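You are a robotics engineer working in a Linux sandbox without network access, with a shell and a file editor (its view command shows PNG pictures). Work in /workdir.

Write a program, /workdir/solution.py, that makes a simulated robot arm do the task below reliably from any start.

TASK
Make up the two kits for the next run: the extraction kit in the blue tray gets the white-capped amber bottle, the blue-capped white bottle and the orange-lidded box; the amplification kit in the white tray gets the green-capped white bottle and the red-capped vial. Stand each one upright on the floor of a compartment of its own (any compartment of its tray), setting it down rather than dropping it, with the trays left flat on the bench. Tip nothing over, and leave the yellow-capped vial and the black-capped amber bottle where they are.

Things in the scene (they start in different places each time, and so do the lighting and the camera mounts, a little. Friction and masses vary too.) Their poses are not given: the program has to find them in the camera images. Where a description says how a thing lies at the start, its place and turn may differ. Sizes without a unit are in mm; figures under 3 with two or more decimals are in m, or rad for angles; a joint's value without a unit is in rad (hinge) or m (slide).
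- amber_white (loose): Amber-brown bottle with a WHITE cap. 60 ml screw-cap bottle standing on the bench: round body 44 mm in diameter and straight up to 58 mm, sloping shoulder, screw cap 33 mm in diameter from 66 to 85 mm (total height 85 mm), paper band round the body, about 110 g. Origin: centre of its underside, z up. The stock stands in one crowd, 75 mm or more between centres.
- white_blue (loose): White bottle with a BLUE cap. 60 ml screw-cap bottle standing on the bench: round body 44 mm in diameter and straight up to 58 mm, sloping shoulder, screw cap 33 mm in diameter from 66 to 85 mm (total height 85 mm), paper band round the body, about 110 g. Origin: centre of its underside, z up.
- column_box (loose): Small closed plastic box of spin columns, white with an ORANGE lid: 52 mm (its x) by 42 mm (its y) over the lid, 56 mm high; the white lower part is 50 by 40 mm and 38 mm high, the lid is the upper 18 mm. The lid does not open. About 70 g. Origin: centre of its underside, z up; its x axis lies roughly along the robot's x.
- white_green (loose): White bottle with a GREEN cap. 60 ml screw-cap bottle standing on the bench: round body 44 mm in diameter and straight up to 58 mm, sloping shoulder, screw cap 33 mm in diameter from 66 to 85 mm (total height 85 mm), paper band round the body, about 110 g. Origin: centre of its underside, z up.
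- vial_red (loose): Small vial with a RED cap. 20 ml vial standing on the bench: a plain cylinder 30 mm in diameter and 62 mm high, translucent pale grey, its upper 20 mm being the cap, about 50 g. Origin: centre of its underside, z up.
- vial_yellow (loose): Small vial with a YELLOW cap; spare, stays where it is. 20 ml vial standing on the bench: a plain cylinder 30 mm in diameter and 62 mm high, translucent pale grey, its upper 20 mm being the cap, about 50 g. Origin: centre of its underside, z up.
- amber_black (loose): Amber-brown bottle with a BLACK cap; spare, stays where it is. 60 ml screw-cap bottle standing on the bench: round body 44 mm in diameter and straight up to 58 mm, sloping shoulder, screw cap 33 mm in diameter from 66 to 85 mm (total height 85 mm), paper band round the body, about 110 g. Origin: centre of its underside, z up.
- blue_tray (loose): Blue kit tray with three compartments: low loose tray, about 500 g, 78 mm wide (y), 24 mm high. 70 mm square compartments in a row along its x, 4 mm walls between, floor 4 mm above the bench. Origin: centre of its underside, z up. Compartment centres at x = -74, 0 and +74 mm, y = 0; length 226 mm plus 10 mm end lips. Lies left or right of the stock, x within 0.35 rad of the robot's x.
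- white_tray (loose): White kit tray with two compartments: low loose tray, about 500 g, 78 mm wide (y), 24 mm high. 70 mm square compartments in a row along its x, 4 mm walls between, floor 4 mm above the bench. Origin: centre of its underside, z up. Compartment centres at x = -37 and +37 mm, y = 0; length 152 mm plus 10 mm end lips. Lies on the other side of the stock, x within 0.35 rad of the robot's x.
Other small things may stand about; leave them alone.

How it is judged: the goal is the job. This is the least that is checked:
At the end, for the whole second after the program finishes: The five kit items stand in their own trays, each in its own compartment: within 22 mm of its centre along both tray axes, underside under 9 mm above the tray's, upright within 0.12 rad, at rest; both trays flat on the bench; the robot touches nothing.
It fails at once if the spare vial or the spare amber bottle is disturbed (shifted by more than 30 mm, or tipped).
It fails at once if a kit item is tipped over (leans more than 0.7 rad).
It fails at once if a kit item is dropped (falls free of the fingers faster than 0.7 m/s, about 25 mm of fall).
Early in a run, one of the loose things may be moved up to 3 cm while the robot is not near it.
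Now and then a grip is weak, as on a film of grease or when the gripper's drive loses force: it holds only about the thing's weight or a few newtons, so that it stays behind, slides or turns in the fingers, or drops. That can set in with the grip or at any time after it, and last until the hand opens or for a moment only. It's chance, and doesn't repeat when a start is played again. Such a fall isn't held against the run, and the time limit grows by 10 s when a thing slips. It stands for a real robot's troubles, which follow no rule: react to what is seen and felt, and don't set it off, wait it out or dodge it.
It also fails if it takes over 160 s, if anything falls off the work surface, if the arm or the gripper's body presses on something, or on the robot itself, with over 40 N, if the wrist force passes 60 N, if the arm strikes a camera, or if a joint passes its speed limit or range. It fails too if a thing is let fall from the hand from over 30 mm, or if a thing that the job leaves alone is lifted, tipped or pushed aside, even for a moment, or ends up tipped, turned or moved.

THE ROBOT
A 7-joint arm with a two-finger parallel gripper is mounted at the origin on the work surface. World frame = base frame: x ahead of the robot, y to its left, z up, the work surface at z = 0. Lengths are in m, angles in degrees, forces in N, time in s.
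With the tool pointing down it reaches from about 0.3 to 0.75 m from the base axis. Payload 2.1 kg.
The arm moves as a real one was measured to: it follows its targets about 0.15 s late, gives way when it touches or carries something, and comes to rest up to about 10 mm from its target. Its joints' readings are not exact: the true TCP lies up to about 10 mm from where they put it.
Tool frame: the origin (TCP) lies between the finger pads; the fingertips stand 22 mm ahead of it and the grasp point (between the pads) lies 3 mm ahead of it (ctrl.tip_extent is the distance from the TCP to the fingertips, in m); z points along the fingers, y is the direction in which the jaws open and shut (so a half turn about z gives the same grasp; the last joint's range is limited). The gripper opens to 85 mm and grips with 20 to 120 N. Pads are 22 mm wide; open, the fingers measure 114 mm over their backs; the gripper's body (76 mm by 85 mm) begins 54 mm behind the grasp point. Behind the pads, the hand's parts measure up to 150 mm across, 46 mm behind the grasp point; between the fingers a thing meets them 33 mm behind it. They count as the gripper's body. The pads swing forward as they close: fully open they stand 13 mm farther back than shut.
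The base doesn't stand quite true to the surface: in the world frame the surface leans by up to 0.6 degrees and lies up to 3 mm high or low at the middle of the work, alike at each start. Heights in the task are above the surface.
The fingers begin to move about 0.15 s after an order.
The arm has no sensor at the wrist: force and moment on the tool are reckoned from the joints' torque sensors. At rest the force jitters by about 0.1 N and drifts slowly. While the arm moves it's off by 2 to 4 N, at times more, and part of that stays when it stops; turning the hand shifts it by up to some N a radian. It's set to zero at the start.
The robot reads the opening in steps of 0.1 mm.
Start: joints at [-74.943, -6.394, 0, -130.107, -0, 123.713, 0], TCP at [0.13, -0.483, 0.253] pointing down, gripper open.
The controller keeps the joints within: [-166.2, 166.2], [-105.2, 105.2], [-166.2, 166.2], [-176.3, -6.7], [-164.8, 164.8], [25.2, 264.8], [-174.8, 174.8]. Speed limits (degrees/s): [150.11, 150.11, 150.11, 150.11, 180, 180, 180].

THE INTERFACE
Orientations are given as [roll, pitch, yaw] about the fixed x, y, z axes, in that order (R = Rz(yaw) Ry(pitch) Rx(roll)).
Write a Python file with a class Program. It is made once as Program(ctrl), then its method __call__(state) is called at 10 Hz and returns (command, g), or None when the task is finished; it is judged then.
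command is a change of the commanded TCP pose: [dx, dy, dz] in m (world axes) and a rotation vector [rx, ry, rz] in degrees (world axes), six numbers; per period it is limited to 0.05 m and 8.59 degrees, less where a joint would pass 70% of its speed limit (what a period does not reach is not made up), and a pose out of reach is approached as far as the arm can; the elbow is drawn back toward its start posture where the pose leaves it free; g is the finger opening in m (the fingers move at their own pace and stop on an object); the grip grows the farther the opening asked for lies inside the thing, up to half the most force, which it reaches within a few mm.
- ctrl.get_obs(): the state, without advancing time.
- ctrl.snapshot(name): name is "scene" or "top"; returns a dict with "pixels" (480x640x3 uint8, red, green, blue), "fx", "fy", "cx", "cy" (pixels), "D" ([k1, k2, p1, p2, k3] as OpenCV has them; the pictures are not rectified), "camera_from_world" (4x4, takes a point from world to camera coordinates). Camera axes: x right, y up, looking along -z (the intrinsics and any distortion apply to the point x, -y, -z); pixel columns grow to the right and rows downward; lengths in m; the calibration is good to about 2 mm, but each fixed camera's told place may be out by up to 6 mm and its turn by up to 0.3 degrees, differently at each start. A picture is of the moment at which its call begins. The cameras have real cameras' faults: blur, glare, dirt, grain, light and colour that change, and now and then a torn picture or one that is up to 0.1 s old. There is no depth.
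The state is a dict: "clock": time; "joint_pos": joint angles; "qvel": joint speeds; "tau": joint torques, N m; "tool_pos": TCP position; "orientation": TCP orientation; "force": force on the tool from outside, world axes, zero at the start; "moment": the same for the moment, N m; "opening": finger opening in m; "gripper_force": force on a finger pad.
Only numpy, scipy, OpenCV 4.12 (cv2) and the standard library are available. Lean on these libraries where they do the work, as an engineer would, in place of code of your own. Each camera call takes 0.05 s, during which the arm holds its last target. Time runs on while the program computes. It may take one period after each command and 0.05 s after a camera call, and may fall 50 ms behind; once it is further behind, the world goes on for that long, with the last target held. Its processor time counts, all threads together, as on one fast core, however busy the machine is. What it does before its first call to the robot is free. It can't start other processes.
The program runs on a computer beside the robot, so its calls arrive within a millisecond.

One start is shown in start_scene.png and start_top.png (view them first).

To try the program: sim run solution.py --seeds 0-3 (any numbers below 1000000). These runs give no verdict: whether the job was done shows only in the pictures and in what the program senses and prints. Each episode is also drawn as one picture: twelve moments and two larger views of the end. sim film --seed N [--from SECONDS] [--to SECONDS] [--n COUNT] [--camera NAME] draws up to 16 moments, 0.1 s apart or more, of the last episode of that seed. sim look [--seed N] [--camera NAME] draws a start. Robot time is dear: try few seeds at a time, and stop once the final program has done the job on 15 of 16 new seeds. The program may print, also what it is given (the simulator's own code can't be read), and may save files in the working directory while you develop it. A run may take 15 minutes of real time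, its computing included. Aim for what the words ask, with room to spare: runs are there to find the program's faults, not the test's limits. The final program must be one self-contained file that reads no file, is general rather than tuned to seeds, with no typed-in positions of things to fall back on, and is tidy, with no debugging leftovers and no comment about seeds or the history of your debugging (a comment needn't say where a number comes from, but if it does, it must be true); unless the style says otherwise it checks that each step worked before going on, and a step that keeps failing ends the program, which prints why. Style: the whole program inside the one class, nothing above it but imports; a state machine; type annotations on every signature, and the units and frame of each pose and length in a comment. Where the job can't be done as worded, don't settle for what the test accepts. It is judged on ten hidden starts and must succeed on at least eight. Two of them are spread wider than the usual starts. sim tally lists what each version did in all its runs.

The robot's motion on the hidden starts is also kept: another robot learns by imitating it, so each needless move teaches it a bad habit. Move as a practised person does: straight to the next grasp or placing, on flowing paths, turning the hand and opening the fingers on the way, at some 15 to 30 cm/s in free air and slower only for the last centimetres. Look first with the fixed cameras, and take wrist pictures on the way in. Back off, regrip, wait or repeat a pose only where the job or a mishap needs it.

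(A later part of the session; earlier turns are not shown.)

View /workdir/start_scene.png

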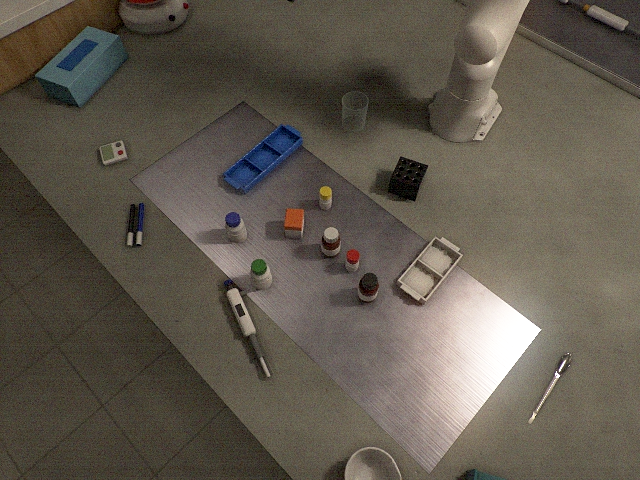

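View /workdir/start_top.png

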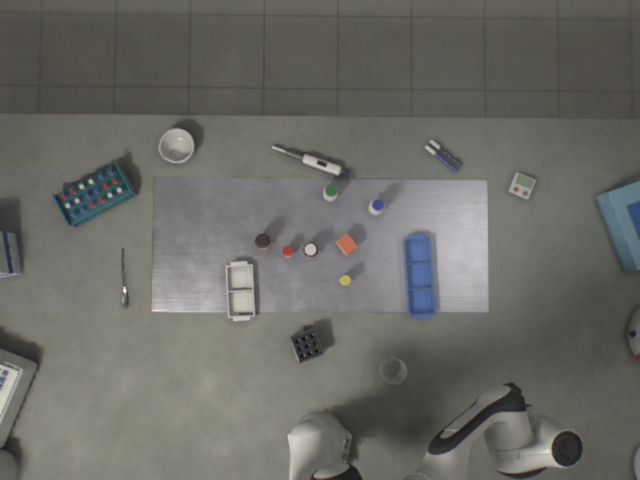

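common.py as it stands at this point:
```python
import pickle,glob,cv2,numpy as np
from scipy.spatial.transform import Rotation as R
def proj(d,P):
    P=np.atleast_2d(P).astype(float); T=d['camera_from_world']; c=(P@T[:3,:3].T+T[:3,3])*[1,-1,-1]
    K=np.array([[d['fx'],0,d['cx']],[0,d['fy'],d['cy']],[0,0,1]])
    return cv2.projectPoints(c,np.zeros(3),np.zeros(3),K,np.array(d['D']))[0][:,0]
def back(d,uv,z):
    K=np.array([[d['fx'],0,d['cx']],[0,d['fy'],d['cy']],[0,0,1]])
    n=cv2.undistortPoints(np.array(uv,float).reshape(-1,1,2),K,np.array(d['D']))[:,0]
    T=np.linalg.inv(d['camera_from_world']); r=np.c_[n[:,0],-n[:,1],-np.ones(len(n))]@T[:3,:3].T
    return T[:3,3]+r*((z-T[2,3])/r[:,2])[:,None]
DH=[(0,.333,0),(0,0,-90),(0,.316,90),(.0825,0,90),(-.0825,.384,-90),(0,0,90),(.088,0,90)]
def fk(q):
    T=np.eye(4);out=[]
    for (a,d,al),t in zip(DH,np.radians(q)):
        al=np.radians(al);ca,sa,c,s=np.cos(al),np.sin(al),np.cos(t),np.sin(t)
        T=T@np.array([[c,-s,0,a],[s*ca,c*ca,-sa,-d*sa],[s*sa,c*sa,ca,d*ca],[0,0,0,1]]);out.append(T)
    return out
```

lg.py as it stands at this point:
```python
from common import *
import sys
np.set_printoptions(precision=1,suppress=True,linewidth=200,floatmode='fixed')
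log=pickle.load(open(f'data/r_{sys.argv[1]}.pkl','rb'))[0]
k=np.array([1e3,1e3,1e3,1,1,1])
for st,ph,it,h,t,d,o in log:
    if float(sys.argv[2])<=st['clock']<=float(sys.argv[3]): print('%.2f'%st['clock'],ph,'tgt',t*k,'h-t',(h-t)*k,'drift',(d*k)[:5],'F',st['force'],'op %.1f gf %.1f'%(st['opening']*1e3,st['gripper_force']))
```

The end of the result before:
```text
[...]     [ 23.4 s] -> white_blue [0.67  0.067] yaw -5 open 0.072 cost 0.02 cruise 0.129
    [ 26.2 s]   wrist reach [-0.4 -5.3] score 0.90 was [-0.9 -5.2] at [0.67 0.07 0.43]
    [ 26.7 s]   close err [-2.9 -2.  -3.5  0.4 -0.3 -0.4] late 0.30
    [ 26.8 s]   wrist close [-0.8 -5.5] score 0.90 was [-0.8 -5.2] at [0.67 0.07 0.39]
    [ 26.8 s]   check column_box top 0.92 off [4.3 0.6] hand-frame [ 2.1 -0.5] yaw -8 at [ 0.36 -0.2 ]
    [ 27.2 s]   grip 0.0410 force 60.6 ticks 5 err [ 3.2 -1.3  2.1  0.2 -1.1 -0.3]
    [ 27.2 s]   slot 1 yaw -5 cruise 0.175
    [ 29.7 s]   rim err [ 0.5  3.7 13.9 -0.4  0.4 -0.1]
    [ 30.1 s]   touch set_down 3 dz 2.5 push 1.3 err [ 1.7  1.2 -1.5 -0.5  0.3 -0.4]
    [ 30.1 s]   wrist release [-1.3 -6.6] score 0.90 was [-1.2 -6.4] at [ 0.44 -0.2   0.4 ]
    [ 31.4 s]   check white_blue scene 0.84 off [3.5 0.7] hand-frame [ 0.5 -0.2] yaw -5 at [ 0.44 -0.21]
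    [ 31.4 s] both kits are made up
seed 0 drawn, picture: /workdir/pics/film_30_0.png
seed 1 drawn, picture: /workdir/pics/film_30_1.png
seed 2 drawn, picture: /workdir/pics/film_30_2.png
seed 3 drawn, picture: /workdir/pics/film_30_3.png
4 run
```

```bash
cd /workdir; sed -i 's/for st,ph,it,h,t,d,o in log:/for st,ph,it,h,t,d,o,*c in log:/' lg.py; python3 lg.py 5990 9.4 14.3 | cut -c1-175; cat > res.py <<'E'
from common import *
import sys
np.set_printoptions(precision=1,suppress=True,linewidth=200)
ns={};exec(open('dev.py').read(),ns)
class C:
    tip_extent=.022
    def get_obs(s): return s.d['st']
    def snapshot(s,n): return s.d
rows=[]
for f in sorted(glob.glob('data/r_*')):
    log,pics,_=pickle.load(open(f,'rb'));c=C();p=ns['Program'](c);p.say=lambda t:0;p.state=log[0][0]
    def view(d): c.d=d;return p.photograph(d['name'])
    for k in range(1,len(log)):
        if log[k-1][1]=='release' and log[k][1] in('reach','withdraw'):
            j=k-1
            while log[j][0]['gripper_force']<5: j-=1
            st,_,name,h=log[j][:4];t=p.things[name];S=[]
            for d in pics:
                if d['name']=='top' and d['st']['clock']>st['clock']+1:
                    for n,(xy,yaw) in d['things'].items(): p.things[n].xy,p.things[n].yaw=xy,yaw
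                    v=view(d)
                    if p.in_view(t,v.lens,v.frames):
                        s=p.sight(t,v,t.xy,.008,np.array([t.yaw]))
                        if s.score>.65:S.append(s.xy)
            W=[d for d in pics if d['name']=='top' and d['phase']=='release' and abs(d['st']['clock']-st['clock'])<.5]
            if S and W:
                p.hand_samples=[];p.find_wrist(view(W[0]),1)
                if not p.hand_samples: continue
                T=p.link_frames(st['joint_pos'])[6];r=(np.median(S,0)-T[:2,3]-p.hand_samples[0][1])*1e3
                rows.append((name,T[:2,3],h[5],r@p.turn(h[5])[:,1],st['joint_pos'],p.hand_samples[0][1]*1e3))
for r in sorted(rows,key=lambda r:r[1][1]): print(r[0],r[1]*1e3,'%.0f  %.1f'%r[2:4],r[4])
az=np.array([np.arctan2(r[1][1],r[1][0]) for r in rows]);yw=np.radians([r[2] for r in rows]);b=np.array([r[3] for r in rows]);Y=np.array([r[1][1] for r in rows])
F={'rad':-np.sin(yw-az),'tan':np.cos(yw-az),'yscale':Y*np.cos(yw),'wx':-np.sin(yw),'wy':np.cos(yw)}
for ks in(['rad','tan'],['rad','tan','yscale'],['wx','wy'],['wx','wy','yscale']):
    A=np.array([F[k] for k in ks]).T;w=np.linalg.lstsq(A,b,rcond=None)[0];print(ks,w,'%.2f'%np.std(A@w-b))
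E
python3 res.py
```

```text
9.45 reach tgt [ 541.5 -132.5  133.0    0.0    0.0  -23.3] h-t [  4.9 -51.3  -0.0  -0.1  -0.3  -5.7] drift [ 1.2 -2.5 -2.3 -0.3  0.1] F [-4.3 -2.6 -0.5] op 72.0 gf 0.0
9.55 reach tgt [ 538.7 -107.8  129.0    0.0    0.0  -21.0] h-t [  4.0 -47.0   5.3  -0.0  -0.3  -5.4] drift [ 0.9 -1.7 -2.2 -0.3  0.1] F [-6.1 -0.4 -0.7] op 72.0 gf 0.0
9.70 reach tgt [537.7 -99.2 120.7   0.0   0.0 -20.1] h-t [  0.6 -19.8  14.1  -0.1  -0.2  -3.2] drift [ 0.5 -0.3 -2.0 -0.3  0.1] F [-4.2 -0.5 -1.5] op 72.0 gf 0.0
9.80 reach tgt [537.6 -97.9 109.4   0.0   0.0 -20.0] h-t [-1.7 -8.5 23.3 -0.2 -0.2 -2.0] drift [-0.0  0.2 -1.8 -0.3  0.1] F [-4.2 -1.4  1.2] op 72.0 gf 0.0
9.90 reach tgt [537.6 -97.9  96.7   0.0   0.0 -20.0] h-t [-3.8  2.0 28.9 -0.2 -0.1 -0.8] drift [-0.7  1.0 -1.5 -0.3  0.1] F [-5.6 -0.6  2.0] op 72.0 gf 0.0
10.00 reach tgt [537.6 -97.9  78.3   0.0   0.0 -20.0] h-t [-4.6  5.5 35.8 -0.1 -0.1 -0.3] drift [-1.5  2.0 -1.3 -0.3  0.0] F [-6.5 -1.1 -0.5] op 72.0 gf 0.0
10.15 reach tgt [537.6 -97.9  68.7   0.0   0.0 -20.0] h-t [-4.3  1.8 23.6 -0.0 -0.1 -0.4] drift [-2.3  2.2 -1.3 -0.3  0.0] F [-3.6 -0.5  0.5] op 72.0 gf 0.0
10.25 reach tgt [537.6 -97.9  63.0   0.0   0.0 -20.0] h-t [-4.2 -0.2 16.3  0.0 -0.1 -0.5] drift [-2.9  2.1 -1.4 -0.3  0.0] F [-4.8 -1.2 -0.1] op 72.0 gf 0.0
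10.35 reach tgt [537.6 -97.9  62.0   0.0   0.0 -20.0] h-t [-4.0 -0.7  5.0  0.2 -0.1 -0.6] drift [-3.6  2.0 -1.6 -0.3  0.0] F [-6.1 -1.5 -0.2] op 72.0 gf 0.0
10.45 close tgt [537.6 -97.9  62.0   0.0   0.0 -20.0] h-t [-2.6 -0.6 -3.0  0.3 -0.0 -0.6] drift [-3.9  1.9 -2.0 -0.3  0.0] F [-5.2  0.7 -1.8] op 72.0 gf 0.0
10.55 close tgt [537.6 -97.9  62.0   0.0   0.0 -20.0] h-t [-0.4 -0.9 -4.6  0.4 -0.1 -0.6] drift [-3.9  1.9 -2.0 -0.3  0.0] F [-6.1  0.1 -1.1] op 72.0 gf 0.0
10.70 close tgt [537.6 -97.9  62.0   0.0   0.0 -20.0] h-t [ 4.6 -1.9 -1.2  0.3 -0.6 -0.6] drift [-3.9  1.9 -2.0 -0.3  0.0] F [-4.4 -0.6 -0.1] op 59.1 gf 0.0
10.80 close tgt [537.6 -97.9  62.0   0.0   0.0 -20.0] h-t [ 5.4 -2.3 -0.6  0.2 -0.7 -0.7] drift [-3.9  1.9 -2.0 -0.3  0.0] F [-5.7 -0.2  1.6] op 44.0 gf 2.3
10.90 carry tgt [537.6 -97.9  66.0   0.0   0.0 -20.0] h-t [ 6.2 -2.6 -3.3  0.2 -0.8 -0.7] drift [-3.9  1.9 -2.0 -0.3  0.0] F [-5.7  0.2 -1.3] op 41.1 gf 60.6
11.00 carry tgt [537.6 -97.9  76.0   0.0   0.0 -20.0] h-t [  6.0  -2.7 -13.5   0.1  -0.8  -0.6] drift [-3.9  1.9 -2.0 -0.3  0.0] F [-5.4  0.2 -1.7] op 41.1 gf 60.6
11.10 carry tgt [537.6 -97.9  89.1   0.0   0.0 -20.0] h-t [  6.0  -2.8 -26.5   0.1  -0.8  -0.6] drift [-3.9  1.9 -2.0 -0.3  0.0] F [-5.9 -0.3 -2.4] op 41.1 gf 60.6
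11.20 carry tgt [537.4 -97.1 102.3   0.0   0.0 -20.0] h-t [  7.6  -4.0 -37.0  -0.0  -0.9  -0.6] drift [-3.9  1.9 -2.0 -0.3  0.0] F [-6.3 -0.2 -4.6] op 41.1 gf 60.6
11.30 carry tgt [535.1 -86.6 115.7   0.0   0.0 -20.0] h-t [ 12.2 -15.5 -41.2  -0.2  -1.0  -0.5] drift [-3.9  1.9 -2.0 -0.3  0.0] F [-6.3 -0.6 -3.5] op 41.1 gf 60.6
11.45 carry tgt [532.3 -73.4 117.0   0.0   0.0 -20.0] h-t [ 16.7 -28.8 -20.7  -0.4  -1.1  -0.5] drift [-1.5  0.4 -2.7 -0.3 -0.1] F [-4.5 -2.0 -2.9] op 41.1 gf 60.6
11.55 carry tgt [528.5 -56.1 117.0   0.0   0.0 -20.0] h-t [ 17.9 -39.8  -6.7  -0.2  -0.6  -0.3] drift [ 0.2 -1.0 -3.0 -0.3 -0.1] F [-4.8 -2.2 -2.7] op 41.1 gf 60.6
11.65 carry tgt [523.9 -35.2 117.0   0.0   0.0 -20.0] h-t [ 19.0 -45.6   3.8  -0.4  -0.8  -0.0] drift [ 1.8 -1.8 -2.7 -0.4 -0.2] F [-3.2 -3.3  0.6] op 41.1 gf 60.6
11.75 carry tgt [518.7 -11.4 117.0   0.0   0.0 -20.0] h-t [ 13.8 -46.9   4.0  -0.4  -0.3   0.1] drift [ 2.2 -1.5 -2.4 -0.4 -0.2] F [-5.5 -2.1 -1.4] op 41.1 gf 60.6
11.85 carry tgt [513.0  14.7 117.0   0.0   0.0 -20.0] h-t [  9.4 -48.9   0.7  -0.3   0.3   0.0] drift [ 1.6 -0.7 -2.3 -0.4 -0.2] F [-5.0 -2.1 -2.4] op 41.1 gf 60.6
11.95 carry tgt [503.8  56.9 117.0   0.0   0.0 -20.0] h-t [ 11.6 -67.3  -1.4  -0.3   0.4  -0.1] drift [ 0.9  0.1 -2.5 -0.5 -0.2] F [-3.6 -1.9 -2.3] op 41.1 gf 60.6
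12.10 carry tgt [497.5  86.0 117.0   0.0   0.0 -20.0] h-t [ 10.2 -62.0  -1.2  -0.2   0.2  -0.3] drift [ 0.4 -0.2 -2.5 -0.5 -0.1] F [-5.2 -1.6 -1.2] op 41.1 gf 60.6
12.20 carry tgt [491.1 115.3 117.0   0.0   0.0 -20.0] h-t [ 11.7 -67.9  -0.4  -0.2   0.2  -0.5] drift [ 0.1 -1.2 -2.6 -0.5 -0.1] F [-5.0 -2.6 -0.6] op 41.1 gf 60.6
12.30 carry tgt [481.7 158.0 117.0   0.0   0.0 -20.0] h-t [ 14.2 -76.6  -0.1  -0.1   0.2  -0.5] drift [-0.3 -1.0 -2.6 -0.5 -0.1] F [-5.0 -1.2 -2.1] op 41.1 gf 60.6
12.45 carry tgt [475.9 184.8 117.0   0.0   0.0 -20.0] h-t [  9.5 -56.1   0.2  -0.1   0.2  -0.3] drift [-1.0 -0.4 -2.6 -0.5 -0.1] F [-5.2  0.3 -1.9] op 41.1 gf 60.6
12.55 carry tgt [470.5 209.5 117.0   0.0   0.0 -20.0] h-t [  8.7 -58.3   0.6  -0.2   0.1  -0.5] drift [-1.5 -1.0 -2.5 -0.5 -0.1] F [-4.2 -2.3 -1.3] op 41.1 gf 60.6
12.65 carry tgt [463.6 241.3 117.0   0.0   0.0 -20.0] h-t [ 10.0 -61.0   2.8  -0.0  -0.3  -0.4] drift [-2.0 -1.0 -2.3 -0.5 -0.1] F [-4.3 -1.1 -1.7] op 41.1 gf 60.6
12.80 carry tgt [459.9 258.0 116.0   0.0   0.0 -20.0] h-t [  7.7 -38.7   5.2   0.2  -0.2  -0.3] drift [-2.2 -0.5 -2.0 -0.5 -0.1] F [-3.8  0.6 -2.1] op 41.1 gf 60.6
12.90 carry tgt [457.2 270.5 110.4   0.0   0.0 -20.0] h-t [  7.9 -33.7   9.5   0.2   0.0  -0.3] drift [-2.0 -0.9 -1.8 -0.5 -0.1] F [-5.1 -3.0 -1.8] op 41.1 gf 60.6
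13.00 carry tgt [455.5 278.1 101.5   0.0   0.0 -20.0] h-t [  6.2 -21.3  16.4   0.2   0.1  -0.2] drift [-1.8 -0.6 -1.7 -0.5 -0.1] F [-3.7  0.4  0.2] op 41.1 gf 60.6
13.10 carry tgt [455.1 280.3  91.2   0.0   0.0 -20.0] h-t [ 1.4 -8.5 21.2  0.0  0.3 -0.1] drift [-2.1  0.0 -1.6 -0.5 -0.1] F [-4.9  0.7 -1.3] op 41.1 gf 60.6
13.20 carry tgt [455.1 280.3  81.4   0.0   0.0 -20.0] h-t [-2.7  0.1 21.4 -0.1  0.3 -0.0] drift [-2.7  0.6 -1.6 -0.5 -0.1] F [-5.5 -0.7 -0.3] op 41.1 gf 60.6
13.30 carry tgt [455.1 280.3  74.0   0.0   0.0 -20.0] h-t [-3.1  1.8 17.1 -0.1  0.3 -0.0] drift [-3.2  0.9 -1.7 -0.5 -0.0] F [-6.1 -1.3 -0.9] op 41.1 gf 60.6
13.40 carry tgt [455.1 280.3  70.8   0.0   0.0 -20.0] h-t [-0.9 -1.1  8.4 -0.0  0.3 -0.2] drift [-3.3  0.6 -2.0 -0.5 -0.0] F [-7.6  0.1 -1.2] op 41.1 gf 60.6
13.50 set_down tgt [455.1 280.3  70.8   0.0   0.0 -20.0] h-t [ 0.8 -3.7 -1.0  0.1  0.3 -0.4] drift [-3.1 -0.1 -2.4 -0.5  0.0] F [-5.4 -0.0 -0.7] op 41.1 gf 60.6
13.60 set_down tgt [455.1 280.3  68.8   0.0   0.0 -20.0] h-t [ 1.3 -3.6 -2.2  0.1  0.2 -0.4] drift [-2.8 -0.7 -2.7 -0.5  0.0] F [-4.4 -1.4 -0.3] op 41.1 gf 60.6
13.70 set_down tgt [455.1 280.3  66.8   0.0   0.0 -20.0] h-t [ 1.7 -2.1  0.4  0.2  0.1 -0.3] drift [-2.5 -1.0 -2.7 -0.5  0.0] F [-4.9 -2.2 -1.6] op 41.1 gf 60.6
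13.80 set_down tgt [455.1 280.3  64.8   0.0   0.0 -20.0] h-t [ 1.7 -1.8  2.4  0.1  0.1 -0.2] drift [-2.3 -1.3 -2.7 -0.4  0.1] F [-3.8 -1.6 -1.8] op 41.1 gf 60.6
13.90 set_down tgt [455.1 280.3  62.8   0.0   0.0 -20.0] h-t [ 1.5 -1.9  3.9 -0.1  0.0 -0.2] drift [-2.0 -1.6 -2.7 -0.5  0.1] F [-5.1 -0.3 -1.0] op 41.1 gf 60.6
14.00 release tgt [455.1 280.3  65.7   0.0   0.0 -20.0] h-t [ 1.2 -1.7  0.5 -0.2  0.0 -0.1] drift [-1.8 -1.9 -2.7 -0.5  0.1] F [-8.0 -2.3  8.1] op 41.1 gf 61.5
14.15 release tgt [455.1 280.3  65.7   0.0   0.0 -20.0] h-t [ 1.8 -0.3  0.5 -0.3 -0.1  0.0] drift [-1.8 -1.9 -2.7 -0.5  0.1] F [-8.1 -1.8  8.2] op 41.1 gf 61.5
14.25 release tgt [455.1 280.3  65.7   0.0   0.0 -20.0] h-t [ 1.8 -0.2  0.6 -0.3 -0.1 -0.1] drift [-1.8 -1.9 -2.7 -0.5  0.1] F [-5.9 -0.2 -0.1] op 47.1 gf 0.0
column_box [ 388.9 -352.6] -3  0.8 [ -40.1   17.6   -2.  -132.5    0.6  151.6  -39.9]
amber_white [ 561.5 -302.5] -40  4.0 [ -28.5   31.2    0.2 -107.5   -0.9  140.1   11.6]
column_box [ 488.9 -301.2] -1  0.9 [ -24.5   23.2   -7.  -122.2    4.4  146.7  -34. ]
vial_red [ 595.7 -254.4] 20  5.0 [ -28.3   33.6    5.5 -104.7   -5.1  139.4  -40.3]
white_green [ 671.9 -250.9] 20  3.2 [-16.9  43.9  -4.5 -84.9   3.5 130.1 -42.9]
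amber_white [ 510.3 -219.6] -40  3.2 [ -28.    20.4    4.5 -126.1   -2.7  147.7   18.2]
column_box [ 367.2 -197.2] -8  -0.5 [ -15.     4.2  -12.7 -153.2    1.5  158.8  -21.4]
vial_red [378.6 278.5] -20  3.8 [  30.    10.8    5.9 -143.2   -2.2  155.2   57.1]
vial_red [429.1 289.4] -16  3.6 [  28.3   16.     5.4 -134.3   -3.7  151.9   52.1]
white_green [495.1 305.1] -40  4.0 [  23.5   23.6    8.1 -120.6   -6.3  145.5   75.8]
white_blue [412.5 329.6] 20  8.8 [  25.    17.    13.1 -131.8   -8.4  149.6   24.5]
white_green [437.6 428.6] -5  6.4 [  36.9   27.7    7.7 -113.7   -6.2  142.6   53.5]
vial_red [364.7 434.6] 35  4.9 [  43.1   22.4    6.7 -123.8   -4.4  147.5   17.7]
['rad', 'tan'] [2.5 4.3] 2.06
['rad', 'tan', 'yscale'] [-0.3  4.6  7.1] 1.73
['wx', 'wy'] [-1.1  4.1] 2.40
['wx', 'wy', 'yscale'] [-0.8  4.   5.5] 1.82
```

```bash
cd /workdir; cat > fr2.py <<'E'
from common import *
from scipy.optimize import least_squares
np.set_printoptions(precision=3,suppress=True,linewidth=200)
def att(p): return R.from_euler('zxy',p[...,[5,3,4]],degrees=True)*R.from_euler('x',180,degrees=True)
def jac(q):
    T=fk(q);p=(T[-1]@[0,0,.2584,1])[:3]
    return np.array([np.r_[np.cross(t[:3,2],p-t[:3,3]),t[:3,2]] for t in T]).T
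# the lead that would have been needed: commanded(t) - pose(t+lag), against the motion at t+lag
from scipy.interpolate import CubicSpline
def data(lag):
  D=[]
  for f in sorted(glob.glob('data/r_*')):
    log=pickle.load(open(f,'rb'))[0][:-1]
    if len(log[0])<9: continue
    t=np.array([l[0]['clock'] for l in log]);q=CubicSpline(t,[l[0]['joint_pos'] for l in log])
    ti=np.array([l[8] for l in log]);c=np.array([l[7] for l in log])
    for k in range(3,len(log)-6):
        if any(l[1] not in('reach','carry','withdraw','close') for l in log[k:k+4]): continue
        tt=ti[k]+lag;Q=q(tt);T=fk(Q)[-1];w=[.2,.6,.2]
        cc=np.array([np.interp(ti[k]+np.array([-.1,0,.1]),ti,a)@w for a in c.T])
        e=np.r_[cc[:3]-(T@[0,0,.2584,1])[:3],(att(cc)*R.from_matrix(T[:3,:3]).inv()).as_rotvec()]
        D.append((jac(Q),np.radians(q(tt+.05)-q(tt-.05))/.1,np.radians(q(tt+.1)+q(tt-.1)-2*Q)/.01,e,log[k+2][0]['gripper_force']>30))
  return map(np.array,zip(*D))
Wt=np.array([1e3]*3+[150]*3)
for lag in(.18,.215):
  J,V,A,E,G=data(lag);print(lag,len(J),'raw',(E*Wt).std(0))
  for name,useK in(('fixedK',0),('freeK',1)):
    def model(x):
        K=np.diag(np.array([40,30,50,25,35,25,10])*np.exp(x[22:29]*useK))+np.einsum('nij,i,nik->njk',J,np.array([400]*3+[15]*3)*np.exp(x[[29]*3+[30]*3]*useK),J)
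        tau=x[:7]*np.tanh(V/np.exp(x[7]))+x[8:15]*V+x[15:22]*A+J[:,2]*(G*.9)[:,None]
        return np.einsum('nij,nj->ni',J,np.linalg.solve(K,tau[...,None])[...,0])
    x0=np.r_[np.ones(7)*.7,np.log(.02),np.zeros(23)]
    x=least_squares(lambda x:np.r_[((model(x)-E)*Wt).ravel(),x[22:]*10,x[15:22]*3],x0,loss='soft_l1').x
    print(name,'F',x[:7],np.exp(x[7]),'\n B',x[8:15],'I',x[15:22],np.exp(x[22:]),'\n',((model(x)-E)*Wt).std(0),((model(x)-E)*Wt).mean(0))
E
python3 fr2.py
```

```text
0.18 950 raw [10.927  8.764 10.057  2.161  3.337  4.936]
fixedK F [0.751 1.119 0.752 0.226 0.773 0.713 0.172] 0.014171994514151133 
 B [8.945 5.078 9.842 6.733 3.753 3.905 1.808] I [2.034 1.046 1.354 0.436 0.03  0.129 0.048] [1. 1. 1. 1. 1. 1. 1. 1. 1.] 
 [2.23  1.806 2.32  1.311 1.473 2.349] [ 0.59  -0.875 -1.344 -0.143  0.255 -0.646]
freeK F [0.686 1.367 0.43  0.314 0.538 1.021 0.16 ] 0.015413148409460838 
 B [13.486  8.506 17.049  8.202  3.14   4.636  1.141] I [2.215 1.357 1.789 0.617 0.069 0.19  0.061] [3.524 2.365 3.707 1.425 0.89  1.713 1.039 0.655 0.031] 
 [1.745 1.591 1.796 1.011 1.01  1.2  ] [ 0.906 -0.772 -1.088 -0.024  0.118 -0.326]
0.215 950 raw [8.345 4.613 7.209 2.158 3.334 3.862]
fixedK F [0.418 0.981 0.079 0.073 1.006 0.737 0.201] 0.014934051844205563 
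 B [2.021 3.542 5.341 5.002 1.662 3.092 1.326] I [ 1.563  0.699  0.987  0.271 -0.193  0.031 -0.006] [1. 1. 1. 1. 1. 1. 1. 1. 1.] 
 [2.509 1.89  2.293 1.011 1.13  1.828] [ 0.382 -0.924 -1.325  0.035  0.17  -0.565]
freeK F [0.536 0.792 0.077 0.165 0.452 0.892 0.026] 0.016661044131992677 
 B [ 7.327  3.178 14.744  7.4    0.827  3.88   0.16 ] I [ 2.478  0.666  1.703  0.388 -0.068  0.04   0.003] [6.301 1.169 7.554 1.711 0.493 1.483 0.147 0.663 0.072] 
 [1.89  1.634 2.047 1.073 1.078 1.489] [ 0.644 -0.824 -1.007  0.038  0.066 -0.481]
```

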